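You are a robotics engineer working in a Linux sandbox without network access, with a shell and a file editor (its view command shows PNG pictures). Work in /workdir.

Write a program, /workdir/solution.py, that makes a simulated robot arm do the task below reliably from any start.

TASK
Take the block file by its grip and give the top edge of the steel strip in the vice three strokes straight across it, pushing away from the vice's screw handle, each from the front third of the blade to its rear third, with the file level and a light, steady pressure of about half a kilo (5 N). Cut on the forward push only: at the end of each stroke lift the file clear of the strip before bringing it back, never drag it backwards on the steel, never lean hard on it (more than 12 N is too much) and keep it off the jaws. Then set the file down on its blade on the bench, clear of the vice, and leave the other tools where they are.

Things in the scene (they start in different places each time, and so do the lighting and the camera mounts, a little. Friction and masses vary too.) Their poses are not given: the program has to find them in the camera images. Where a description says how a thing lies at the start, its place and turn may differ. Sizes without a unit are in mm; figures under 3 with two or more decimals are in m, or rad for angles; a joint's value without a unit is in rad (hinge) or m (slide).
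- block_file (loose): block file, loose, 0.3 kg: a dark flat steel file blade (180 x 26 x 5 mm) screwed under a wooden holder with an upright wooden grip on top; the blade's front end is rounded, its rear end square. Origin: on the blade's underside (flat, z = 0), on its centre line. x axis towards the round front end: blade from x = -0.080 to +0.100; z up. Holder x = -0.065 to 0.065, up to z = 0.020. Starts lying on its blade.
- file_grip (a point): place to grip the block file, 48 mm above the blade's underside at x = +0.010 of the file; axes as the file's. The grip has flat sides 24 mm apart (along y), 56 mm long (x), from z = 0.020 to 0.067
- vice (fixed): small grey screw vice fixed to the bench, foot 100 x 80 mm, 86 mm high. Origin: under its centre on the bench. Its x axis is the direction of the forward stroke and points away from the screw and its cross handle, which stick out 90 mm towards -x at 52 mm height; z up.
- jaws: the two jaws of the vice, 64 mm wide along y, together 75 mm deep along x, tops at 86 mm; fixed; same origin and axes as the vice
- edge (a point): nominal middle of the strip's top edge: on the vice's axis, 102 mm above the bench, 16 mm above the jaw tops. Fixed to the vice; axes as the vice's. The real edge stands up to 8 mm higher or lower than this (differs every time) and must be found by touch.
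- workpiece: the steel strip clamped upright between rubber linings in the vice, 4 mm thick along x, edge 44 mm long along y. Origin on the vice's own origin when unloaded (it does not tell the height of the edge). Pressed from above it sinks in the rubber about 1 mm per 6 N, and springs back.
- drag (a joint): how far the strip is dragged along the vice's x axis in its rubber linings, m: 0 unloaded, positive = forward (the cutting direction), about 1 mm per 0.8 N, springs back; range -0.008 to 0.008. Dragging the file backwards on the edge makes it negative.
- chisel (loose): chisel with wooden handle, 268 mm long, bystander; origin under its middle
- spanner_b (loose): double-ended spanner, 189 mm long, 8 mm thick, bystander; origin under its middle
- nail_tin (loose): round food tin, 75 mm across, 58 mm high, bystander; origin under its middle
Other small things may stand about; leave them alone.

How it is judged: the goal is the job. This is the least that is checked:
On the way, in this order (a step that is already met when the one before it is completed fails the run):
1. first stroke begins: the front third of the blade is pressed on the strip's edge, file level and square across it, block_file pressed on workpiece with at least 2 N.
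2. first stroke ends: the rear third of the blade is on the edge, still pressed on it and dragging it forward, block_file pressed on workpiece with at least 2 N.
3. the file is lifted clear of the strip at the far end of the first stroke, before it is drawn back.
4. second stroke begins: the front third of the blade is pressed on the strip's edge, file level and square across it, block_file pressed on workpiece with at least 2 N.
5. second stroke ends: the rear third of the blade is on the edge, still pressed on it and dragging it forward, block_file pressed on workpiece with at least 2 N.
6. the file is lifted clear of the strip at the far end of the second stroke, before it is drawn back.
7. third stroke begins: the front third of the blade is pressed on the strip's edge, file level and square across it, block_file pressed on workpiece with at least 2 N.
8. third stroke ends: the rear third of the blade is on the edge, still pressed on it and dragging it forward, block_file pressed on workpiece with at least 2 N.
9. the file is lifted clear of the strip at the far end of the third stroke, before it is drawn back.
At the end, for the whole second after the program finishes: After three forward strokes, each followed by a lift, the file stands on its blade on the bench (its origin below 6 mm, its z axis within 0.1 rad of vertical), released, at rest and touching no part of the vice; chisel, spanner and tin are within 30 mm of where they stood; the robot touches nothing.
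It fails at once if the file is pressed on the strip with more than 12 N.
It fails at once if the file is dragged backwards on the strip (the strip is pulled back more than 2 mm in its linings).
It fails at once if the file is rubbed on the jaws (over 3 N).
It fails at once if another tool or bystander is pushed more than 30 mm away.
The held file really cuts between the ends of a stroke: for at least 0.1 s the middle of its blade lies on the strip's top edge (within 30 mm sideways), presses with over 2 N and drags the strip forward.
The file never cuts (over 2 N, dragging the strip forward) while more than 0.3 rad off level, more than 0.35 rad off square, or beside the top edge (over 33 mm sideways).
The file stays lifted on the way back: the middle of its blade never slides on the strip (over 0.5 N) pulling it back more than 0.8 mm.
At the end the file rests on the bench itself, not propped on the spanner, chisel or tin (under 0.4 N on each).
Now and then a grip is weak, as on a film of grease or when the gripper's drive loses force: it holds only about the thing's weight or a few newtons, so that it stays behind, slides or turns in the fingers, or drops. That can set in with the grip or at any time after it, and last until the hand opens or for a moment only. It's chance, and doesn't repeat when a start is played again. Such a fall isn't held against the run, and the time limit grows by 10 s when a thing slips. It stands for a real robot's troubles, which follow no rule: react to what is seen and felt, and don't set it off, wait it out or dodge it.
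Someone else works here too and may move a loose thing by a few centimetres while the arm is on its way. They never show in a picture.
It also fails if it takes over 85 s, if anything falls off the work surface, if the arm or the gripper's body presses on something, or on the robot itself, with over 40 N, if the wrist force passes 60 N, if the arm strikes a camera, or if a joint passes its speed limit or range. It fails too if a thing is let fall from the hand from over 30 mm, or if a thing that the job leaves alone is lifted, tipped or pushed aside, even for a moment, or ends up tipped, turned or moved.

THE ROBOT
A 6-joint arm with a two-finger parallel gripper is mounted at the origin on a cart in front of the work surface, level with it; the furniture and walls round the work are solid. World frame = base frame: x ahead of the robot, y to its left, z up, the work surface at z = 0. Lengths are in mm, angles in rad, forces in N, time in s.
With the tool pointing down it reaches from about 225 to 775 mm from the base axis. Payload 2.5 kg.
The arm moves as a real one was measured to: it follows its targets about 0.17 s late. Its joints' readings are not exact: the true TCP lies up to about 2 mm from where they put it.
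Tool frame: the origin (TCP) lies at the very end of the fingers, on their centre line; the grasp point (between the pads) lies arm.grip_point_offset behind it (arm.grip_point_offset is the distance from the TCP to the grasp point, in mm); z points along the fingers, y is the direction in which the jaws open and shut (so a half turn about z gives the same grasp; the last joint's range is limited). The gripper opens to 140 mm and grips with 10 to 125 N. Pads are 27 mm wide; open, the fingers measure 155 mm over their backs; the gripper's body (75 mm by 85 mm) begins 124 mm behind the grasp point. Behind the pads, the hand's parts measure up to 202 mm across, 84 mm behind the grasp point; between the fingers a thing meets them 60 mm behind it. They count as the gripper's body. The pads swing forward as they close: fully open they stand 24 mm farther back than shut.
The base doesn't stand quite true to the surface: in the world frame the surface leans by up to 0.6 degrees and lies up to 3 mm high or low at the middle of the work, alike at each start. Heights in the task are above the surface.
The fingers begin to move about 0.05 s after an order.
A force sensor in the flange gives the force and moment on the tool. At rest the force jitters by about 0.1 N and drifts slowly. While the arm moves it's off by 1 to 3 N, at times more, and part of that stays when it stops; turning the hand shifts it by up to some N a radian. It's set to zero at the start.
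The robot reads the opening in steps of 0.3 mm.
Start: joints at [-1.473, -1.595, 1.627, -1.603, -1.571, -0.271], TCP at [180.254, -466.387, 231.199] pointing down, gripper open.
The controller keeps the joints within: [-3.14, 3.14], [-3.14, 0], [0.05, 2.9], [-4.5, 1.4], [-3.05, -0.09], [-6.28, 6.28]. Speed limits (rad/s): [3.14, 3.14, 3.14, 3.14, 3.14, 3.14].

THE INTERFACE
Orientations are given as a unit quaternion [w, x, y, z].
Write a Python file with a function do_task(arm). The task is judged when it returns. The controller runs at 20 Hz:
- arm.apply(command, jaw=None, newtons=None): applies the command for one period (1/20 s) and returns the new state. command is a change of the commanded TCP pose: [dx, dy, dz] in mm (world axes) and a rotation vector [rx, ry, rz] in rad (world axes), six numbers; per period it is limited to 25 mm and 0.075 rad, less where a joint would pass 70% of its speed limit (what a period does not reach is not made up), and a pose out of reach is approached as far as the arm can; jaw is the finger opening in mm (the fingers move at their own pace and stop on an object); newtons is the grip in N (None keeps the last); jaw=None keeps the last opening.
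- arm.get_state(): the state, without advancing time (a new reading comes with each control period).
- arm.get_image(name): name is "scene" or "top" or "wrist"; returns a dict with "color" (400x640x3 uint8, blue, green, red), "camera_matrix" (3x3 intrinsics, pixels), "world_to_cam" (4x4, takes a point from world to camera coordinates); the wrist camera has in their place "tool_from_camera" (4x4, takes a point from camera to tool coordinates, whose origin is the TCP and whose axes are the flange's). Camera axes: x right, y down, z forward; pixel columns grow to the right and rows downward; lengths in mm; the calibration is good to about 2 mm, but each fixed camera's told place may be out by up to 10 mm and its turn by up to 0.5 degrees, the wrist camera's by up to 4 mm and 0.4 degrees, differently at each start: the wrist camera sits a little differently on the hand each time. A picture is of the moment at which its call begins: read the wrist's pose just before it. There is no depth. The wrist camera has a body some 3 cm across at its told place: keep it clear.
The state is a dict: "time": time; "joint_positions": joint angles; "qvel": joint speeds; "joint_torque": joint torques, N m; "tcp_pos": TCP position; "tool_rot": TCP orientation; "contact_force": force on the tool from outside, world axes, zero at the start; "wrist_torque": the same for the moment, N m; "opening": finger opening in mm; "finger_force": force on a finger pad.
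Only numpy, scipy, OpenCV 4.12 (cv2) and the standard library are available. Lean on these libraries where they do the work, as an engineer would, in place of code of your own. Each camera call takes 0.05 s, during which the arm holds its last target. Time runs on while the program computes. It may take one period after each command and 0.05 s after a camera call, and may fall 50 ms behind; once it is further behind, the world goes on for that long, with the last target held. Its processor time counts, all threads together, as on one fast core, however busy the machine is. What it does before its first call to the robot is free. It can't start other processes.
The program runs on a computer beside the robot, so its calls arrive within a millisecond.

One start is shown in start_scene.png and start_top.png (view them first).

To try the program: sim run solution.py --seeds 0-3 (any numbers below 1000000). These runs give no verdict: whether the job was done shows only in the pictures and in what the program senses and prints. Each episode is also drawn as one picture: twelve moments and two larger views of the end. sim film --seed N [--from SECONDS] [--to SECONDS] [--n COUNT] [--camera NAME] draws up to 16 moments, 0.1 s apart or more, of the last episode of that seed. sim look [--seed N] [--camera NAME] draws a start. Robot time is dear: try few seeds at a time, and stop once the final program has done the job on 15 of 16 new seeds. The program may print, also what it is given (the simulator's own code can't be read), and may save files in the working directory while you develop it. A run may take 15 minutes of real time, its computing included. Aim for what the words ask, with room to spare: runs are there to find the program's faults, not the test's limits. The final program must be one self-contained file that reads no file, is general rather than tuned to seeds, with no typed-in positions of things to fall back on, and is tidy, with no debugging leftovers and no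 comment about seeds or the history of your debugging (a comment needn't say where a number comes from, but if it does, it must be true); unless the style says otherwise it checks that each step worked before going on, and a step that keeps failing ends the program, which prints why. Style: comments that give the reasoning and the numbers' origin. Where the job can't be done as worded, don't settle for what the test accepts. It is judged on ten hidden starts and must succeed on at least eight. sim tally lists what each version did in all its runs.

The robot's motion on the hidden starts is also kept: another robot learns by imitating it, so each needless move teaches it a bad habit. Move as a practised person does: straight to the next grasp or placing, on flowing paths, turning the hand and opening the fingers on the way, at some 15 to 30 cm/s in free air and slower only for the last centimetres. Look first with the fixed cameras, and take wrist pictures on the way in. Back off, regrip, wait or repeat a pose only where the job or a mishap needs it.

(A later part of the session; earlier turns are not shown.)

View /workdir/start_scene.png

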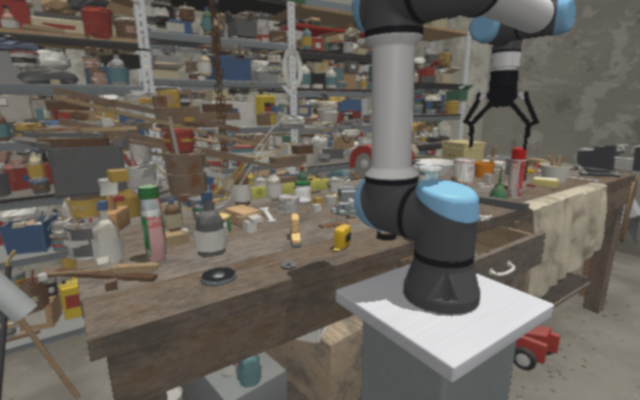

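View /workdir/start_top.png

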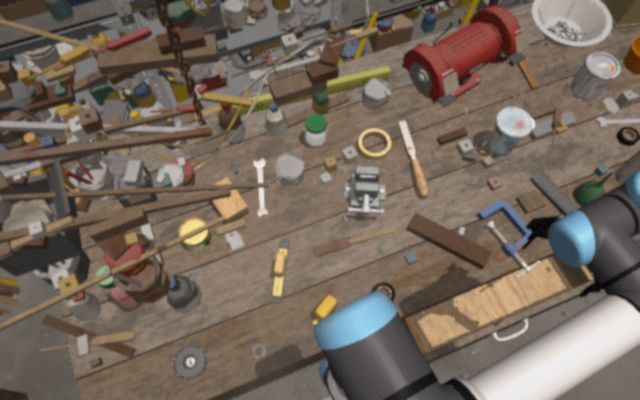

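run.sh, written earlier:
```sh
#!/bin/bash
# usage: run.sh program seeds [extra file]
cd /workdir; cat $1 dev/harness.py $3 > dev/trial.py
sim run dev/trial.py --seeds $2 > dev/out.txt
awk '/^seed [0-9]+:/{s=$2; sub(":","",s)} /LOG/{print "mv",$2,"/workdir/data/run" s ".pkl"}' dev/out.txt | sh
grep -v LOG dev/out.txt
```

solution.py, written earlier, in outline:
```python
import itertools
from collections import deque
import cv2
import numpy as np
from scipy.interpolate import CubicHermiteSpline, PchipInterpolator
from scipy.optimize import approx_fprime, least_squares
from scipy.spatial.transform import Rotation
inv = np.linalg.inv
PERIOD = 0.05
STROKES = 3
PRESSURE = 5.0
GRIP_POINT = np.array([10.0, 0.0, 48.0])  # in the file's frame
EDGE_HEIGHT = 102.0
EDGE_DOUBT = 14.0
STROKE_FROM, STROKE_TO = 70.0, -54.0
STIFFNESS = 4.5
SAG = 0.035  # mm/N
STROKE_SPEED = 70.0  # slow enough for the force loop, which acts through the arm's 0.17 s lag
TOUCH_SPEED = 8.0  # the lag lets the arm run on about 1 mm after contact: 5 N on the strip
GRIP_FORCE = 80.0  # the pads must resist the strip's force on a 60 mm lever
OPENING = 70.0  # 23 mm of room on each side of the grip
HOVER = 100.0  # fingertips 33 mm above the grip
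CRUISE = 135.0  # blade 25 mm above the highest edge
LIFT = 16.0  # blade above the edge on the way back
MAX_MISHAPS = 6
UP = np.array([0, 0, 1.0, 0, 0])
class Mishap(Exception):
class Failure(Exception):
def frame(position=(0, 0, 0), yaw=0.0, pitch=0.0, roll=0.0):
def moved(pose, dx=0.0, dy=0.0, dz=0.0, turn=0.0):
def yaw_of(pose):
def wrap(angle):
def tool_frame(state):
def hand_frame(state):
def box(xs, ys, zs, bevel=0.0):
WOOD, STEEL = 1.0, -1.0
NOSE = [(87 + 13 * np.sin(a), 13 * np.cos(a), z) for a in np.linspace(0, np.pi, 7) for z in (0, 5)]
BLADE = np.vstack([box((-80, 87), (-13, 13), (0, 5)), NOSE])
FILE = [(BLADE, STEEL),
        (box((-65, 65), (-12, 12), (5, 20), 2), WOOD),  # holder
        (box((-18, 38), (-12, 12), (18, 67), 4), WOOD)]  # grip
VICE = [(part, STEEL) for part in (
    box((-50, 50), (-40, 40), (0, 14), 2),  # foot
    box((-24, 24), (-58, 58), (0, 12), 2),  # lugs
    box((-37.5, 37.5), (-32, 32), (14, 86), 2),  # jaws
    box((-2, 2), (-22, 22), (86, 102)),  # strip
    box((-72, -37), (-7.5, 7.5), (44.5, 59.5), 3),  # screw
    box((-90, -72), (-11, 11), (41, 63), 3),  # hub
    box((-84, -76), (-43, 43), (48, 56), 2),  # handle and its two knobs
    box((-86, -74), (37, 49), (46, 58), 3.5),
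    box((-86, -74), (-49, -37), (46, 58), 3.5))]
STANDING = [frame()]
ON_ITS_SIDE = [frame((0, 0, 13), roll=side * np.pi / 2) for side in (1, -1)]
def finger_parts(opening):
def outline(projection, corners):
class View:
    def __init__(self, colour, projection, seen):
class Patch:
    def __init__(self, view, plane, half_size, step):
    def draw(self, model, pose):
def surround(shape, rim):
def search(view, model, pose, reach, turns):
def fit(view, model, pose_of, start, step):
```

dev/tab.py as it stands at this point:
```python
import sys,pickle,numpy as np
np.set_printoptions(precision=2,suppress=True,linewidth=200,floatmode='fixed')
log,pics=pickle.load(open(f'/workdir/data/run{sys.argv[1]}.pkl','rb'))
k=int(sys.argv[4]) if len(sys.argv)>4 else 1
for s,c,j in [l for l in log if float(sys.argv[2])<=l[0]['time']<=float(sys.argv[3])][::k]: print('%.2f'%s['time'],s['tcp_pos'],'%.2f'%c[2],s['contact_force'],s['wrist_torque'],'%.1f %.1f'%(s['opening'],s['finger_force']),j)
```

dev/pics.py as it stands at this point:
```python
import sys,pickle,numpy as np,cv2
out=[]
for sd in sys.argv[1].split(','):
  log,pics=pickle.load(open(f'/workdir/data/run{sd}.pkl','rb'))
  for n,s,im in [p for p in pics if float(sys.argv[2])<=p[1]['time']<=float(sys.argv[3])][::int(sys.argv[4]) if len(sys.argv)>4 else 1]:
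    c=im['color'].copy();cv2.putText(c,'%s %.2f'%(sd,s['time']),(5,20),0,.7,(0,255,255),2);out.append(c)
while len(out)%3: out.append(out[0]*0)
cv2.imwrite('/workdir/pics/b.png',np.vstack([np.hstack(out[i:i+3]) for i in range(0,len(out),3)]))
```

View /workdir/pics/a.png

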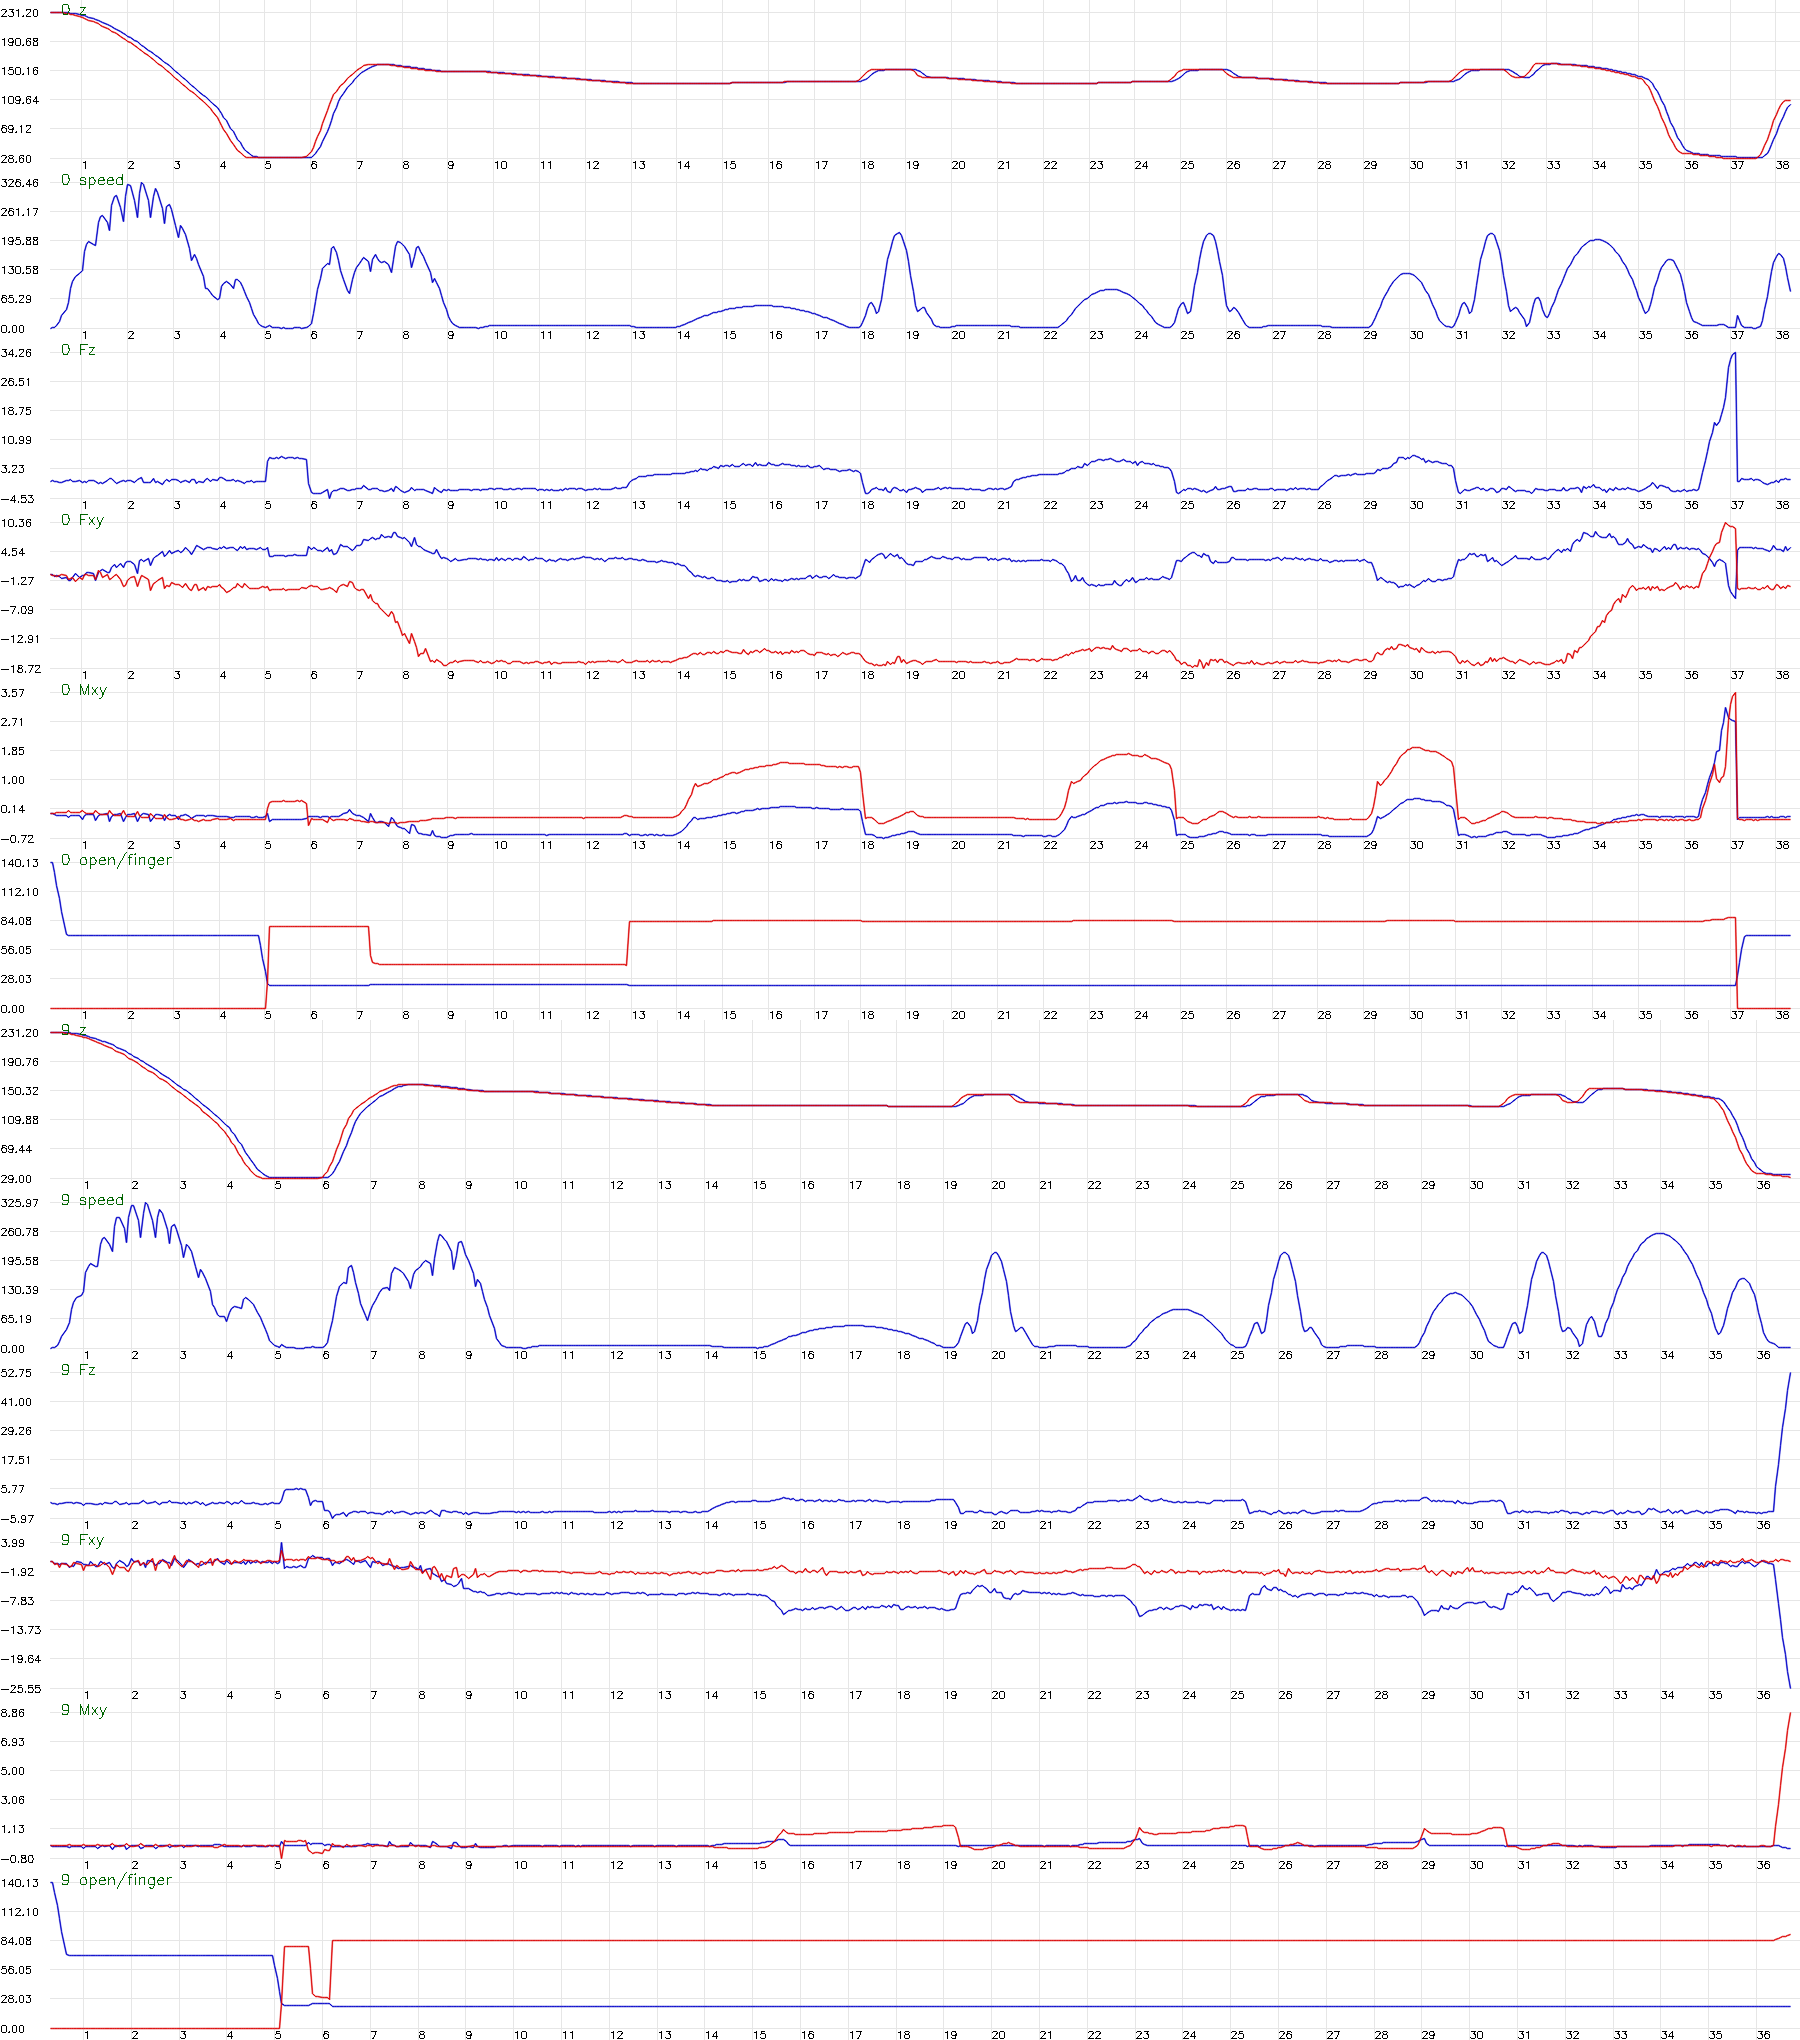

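```bash
cd /workdir; ls -la data | grep ' r'; grep LOG dev/out.txt; sed -i 's#/LOG/#/^ *LOG/#' dev/run.sh; f=$(grep '^ *LOG' dev/out.txt | sed -n 2p | awk '{print $2}'); [ -n "$f" ] && mv $f data/run2.pkl
cat > dev/t7.py <<'E'
import sys;sys.path.insert(0,'.')
from solution import *
import pickle,time
np.set_printoptions(precision=1,suppress=True)
class A:
    grip_point_offset=18.8
    def get_state(s): return s.s
    def get_image(s,n): return s.im
def ov(c,v,m,T):
    for k,t in m: cv2.polylines(c,[outline(v.projection@T,k)*2+8],True,(0,255,0),1,cv2.LINE_AA,4)
out=[]
log,pics=pickle.load(open(f'data/run{sys.argv[1]}.pkl','rb'));a=A();a.s=log[0][0];J=Job(a)
for n,s,im in pics:
    if n!='wrist' or s['opening']>30 or s['time']>float(sys.argv[3]): continue
    a.s,a.im=s,im;v=J.hand.wrist_view();J.grasp=inv(frame(GRIP_POINT-(0,0,18.8),yaw=np.pi*int(sys.argv[2])))
    p=np.zeros(4)
    for st in(3.,1.): p,m,_=fit(v,FILE,lambda p:v.hand@J.held(p),p,st)
    print(round(s['time'],2),p,round(m,2),s['finger_force'])
    c=cv2.resize(im['color'],None,fx=2,fy=2);ov(c,v,FILE,v.hand@J.held(p));t=cv2.cvtColor(cv2.resize((v.tone*v.seen*120+128).astype(np.uint8),None,fx=2,fy=2),cv2.COLOR_GRAY2BGR)
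    out.append(np.vstack([c[50:700,570:790],t[50:700,570:790]]))
cv2.imwrite('pics/b.png',np.hstack(out[:9]))
E
python3 dev/t7.py 2 0 9;  python3 dev/tab.py 2 24 26
```

View /workdir/pics/b.png

```text
-rw-r--r-- 1 agent agent 47919200 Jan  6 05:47 r445758107629.pkl
-rw-r--r-- 1 agent agent 67108864 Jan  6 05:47 r469637785369.pkl
-rw-r--r-- 1 agent agent 67108864 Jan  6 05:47 r477531131455.pkl
-rw-r--r-- 1 agent agent 45656290 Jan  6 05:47 run0.pkl
-rw-r--r-- 1 agent agent 21157911 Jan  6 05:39 run9.pkl
    LOG /workdir/data/r427218107488.pkl
        pickle.dump((spy.log,spy.pics),open(name,'wb')); print('LOG',name)
    LOG /workdir/data/r445758107629.pkl
        pickle.dump((spy.log,spy.pics),open(name,'wb')); print('LOG',name)
4.74 [-2.1 -1.4 -7.4  0.9] 0.97 78.08136567738359
5.24 [-2.4 -1.4 -7.5  0.3] 0.98 77.98911958472218
5.74 [-2.9 -1.5 -3.1 -2.5] 0.88 78.00605541586265
6.09 [-2.8 -0.3 -0.6 -3.8] 0.78 78.04529095686121
6.59 [-1.2 -1.5 -4.6 -0. ] 0.83 78.06072894017234
7.09 [-2.3 -1.3 -7.4  0.5] 0.98 78.07403109788538
7.44 [-2.2 -1.3 -7.6  0.7] 0.98 78.06563860014649
7.79 [-2.  -1.4 -8.1  1.2] 0.98 78.04632721486541
8.14 [-1.9 -1.4 -7.3  0.9] 0.97 78.04843275062012
8.44 [-2.4 -1.4 -7.1  0.3] 0.98 78.047730587964
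8.74 [-2.1 -1.4 -7.7  0.9] 0.97 78.04847179701483
24.09 [543.10 -73.25 151.48] 151.48 [ 0.36  1.02 -3.75] [-0.29 -0.20  0.01] 21.8 78.1 0
24.14 [543.25 -76.17 150.98] 156.35 [ 0.88  1.57 -3.60] [-0.22 -0.20 -0.01] 21.8 78.1 0
24.19 [543.28 -78.13 151.59] 161.55 [ 0.66  0.53 -4.27] [-0.29 -0.22  0.00] 21.8 78.1 0
24.24 [543.28 -78.87 153.75] 163.97 [ 0.15  0.90 -3.96] [-0.27 -0.21 -0.00] 21.8 78.1 0
24.29 [543.30 -78.43 156.79] 163.85 [-0.33  1.10 -3.33] [-0.22 -0.19 -0.01] 21.8 78.1 0
24.34 [543.16 -77.02 159.48] 163.26 [-0.75 -0.18 -2.66] [-0.35 -0.17  0.01] 21.8 78.1 0
24.44 [541.89 -68.55 161.99] 162.74 [ 0.13  1.29 -3.69] [-0.13 -0.29 -0.00] 21.8 78.1 0
24.49 [540.42 -63.56 162.36] 162.18 [-0.15  0.96 -2.26] [-0.19 -0.29  0.00] 21.8 78.1 0
24.54 [537.90 -57.85 162.31] 161.52 [-0.04  0.73 -1.76] [-0.24 -0.38 -0.00] 21.8 78.1 0
24.59 [534.62 -51.53 161.89] 160.48 [ 0.88  1.32 -3.11] [-0.30 -0.56  0.00] 21.8 78.1 0
24.64 [530.74 -44.76 161.17] 158.51 [ 0.82  0.45 -2.90] [-0.37 -0.72  0.01] 21.8 78.1 0
24.69 [526.44 -37.61 160.08] 155.21 [ 0.06  0.11 -3.51] [-0.45 -0.90  0.02] 21.8 78.1 0
24.74 [521.90 -30.07 158.44] 150.19 [ 0.56  1.04 -3.56] [-0.52 -1.05  0.03] 21.8 78.1 0
24.79 [517.23 -22.08 155.92] 143.02 [ 0.88  0.72 -3.38] [-0.57 -1.20  0.04] 21.8 78.1 0
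24.84 [512.53 -13.58 152.15] 131.67 [ 0.19  1.80 -2.54] [-0.63 -1.32  0.05] 21.8 78.1 0
24.94 [503.94   3.70 140.29] 116.22 [ 0.79  3.35 -6.61] [-0.65 -1.85 -0.04] 21.8 78.1 0
24.99 [501.12  10.93 134.00] 102.22 [-0.28  2.32 -2.54] [-0.69 -1.52  0.10] 21.8 78.2 0
25.04 [499.48  18.54 125.52] 96.48 [-0.65  2.68 -3.95] [-0.65 -1.82 -0.03] 21.8 78.2 0
25.09 [498.84  25.23 115.70] 89.51 [ 0.58  1.72 -6.96] [-0.67 -2.26 -0.15] 21.8 78.2 0
25.14 [498.94  29.96 106.60] 81.74 [ 1.21  3.63 -6.68] [-0.71 -2.32 -0.12] 21.8 78.2 0
25.19 [499.51  33.10  98.36] 73.74 [ 1.28  2.48 -5.89] [-0.73 -2.30 -0.08] 21.8 78.2 0
25.24 [500.26  35.20  90.44] 66.03 [ 1.18  1.84 -5.31] [-0.76 -2.30 -0.06] 21.8 78.2 0
25.29 [499.62  36.96  84.54] 59.15 [-3.80  1.33 67.49] [ 4.49 14.30  0.40] 21.8 83.7 0
```

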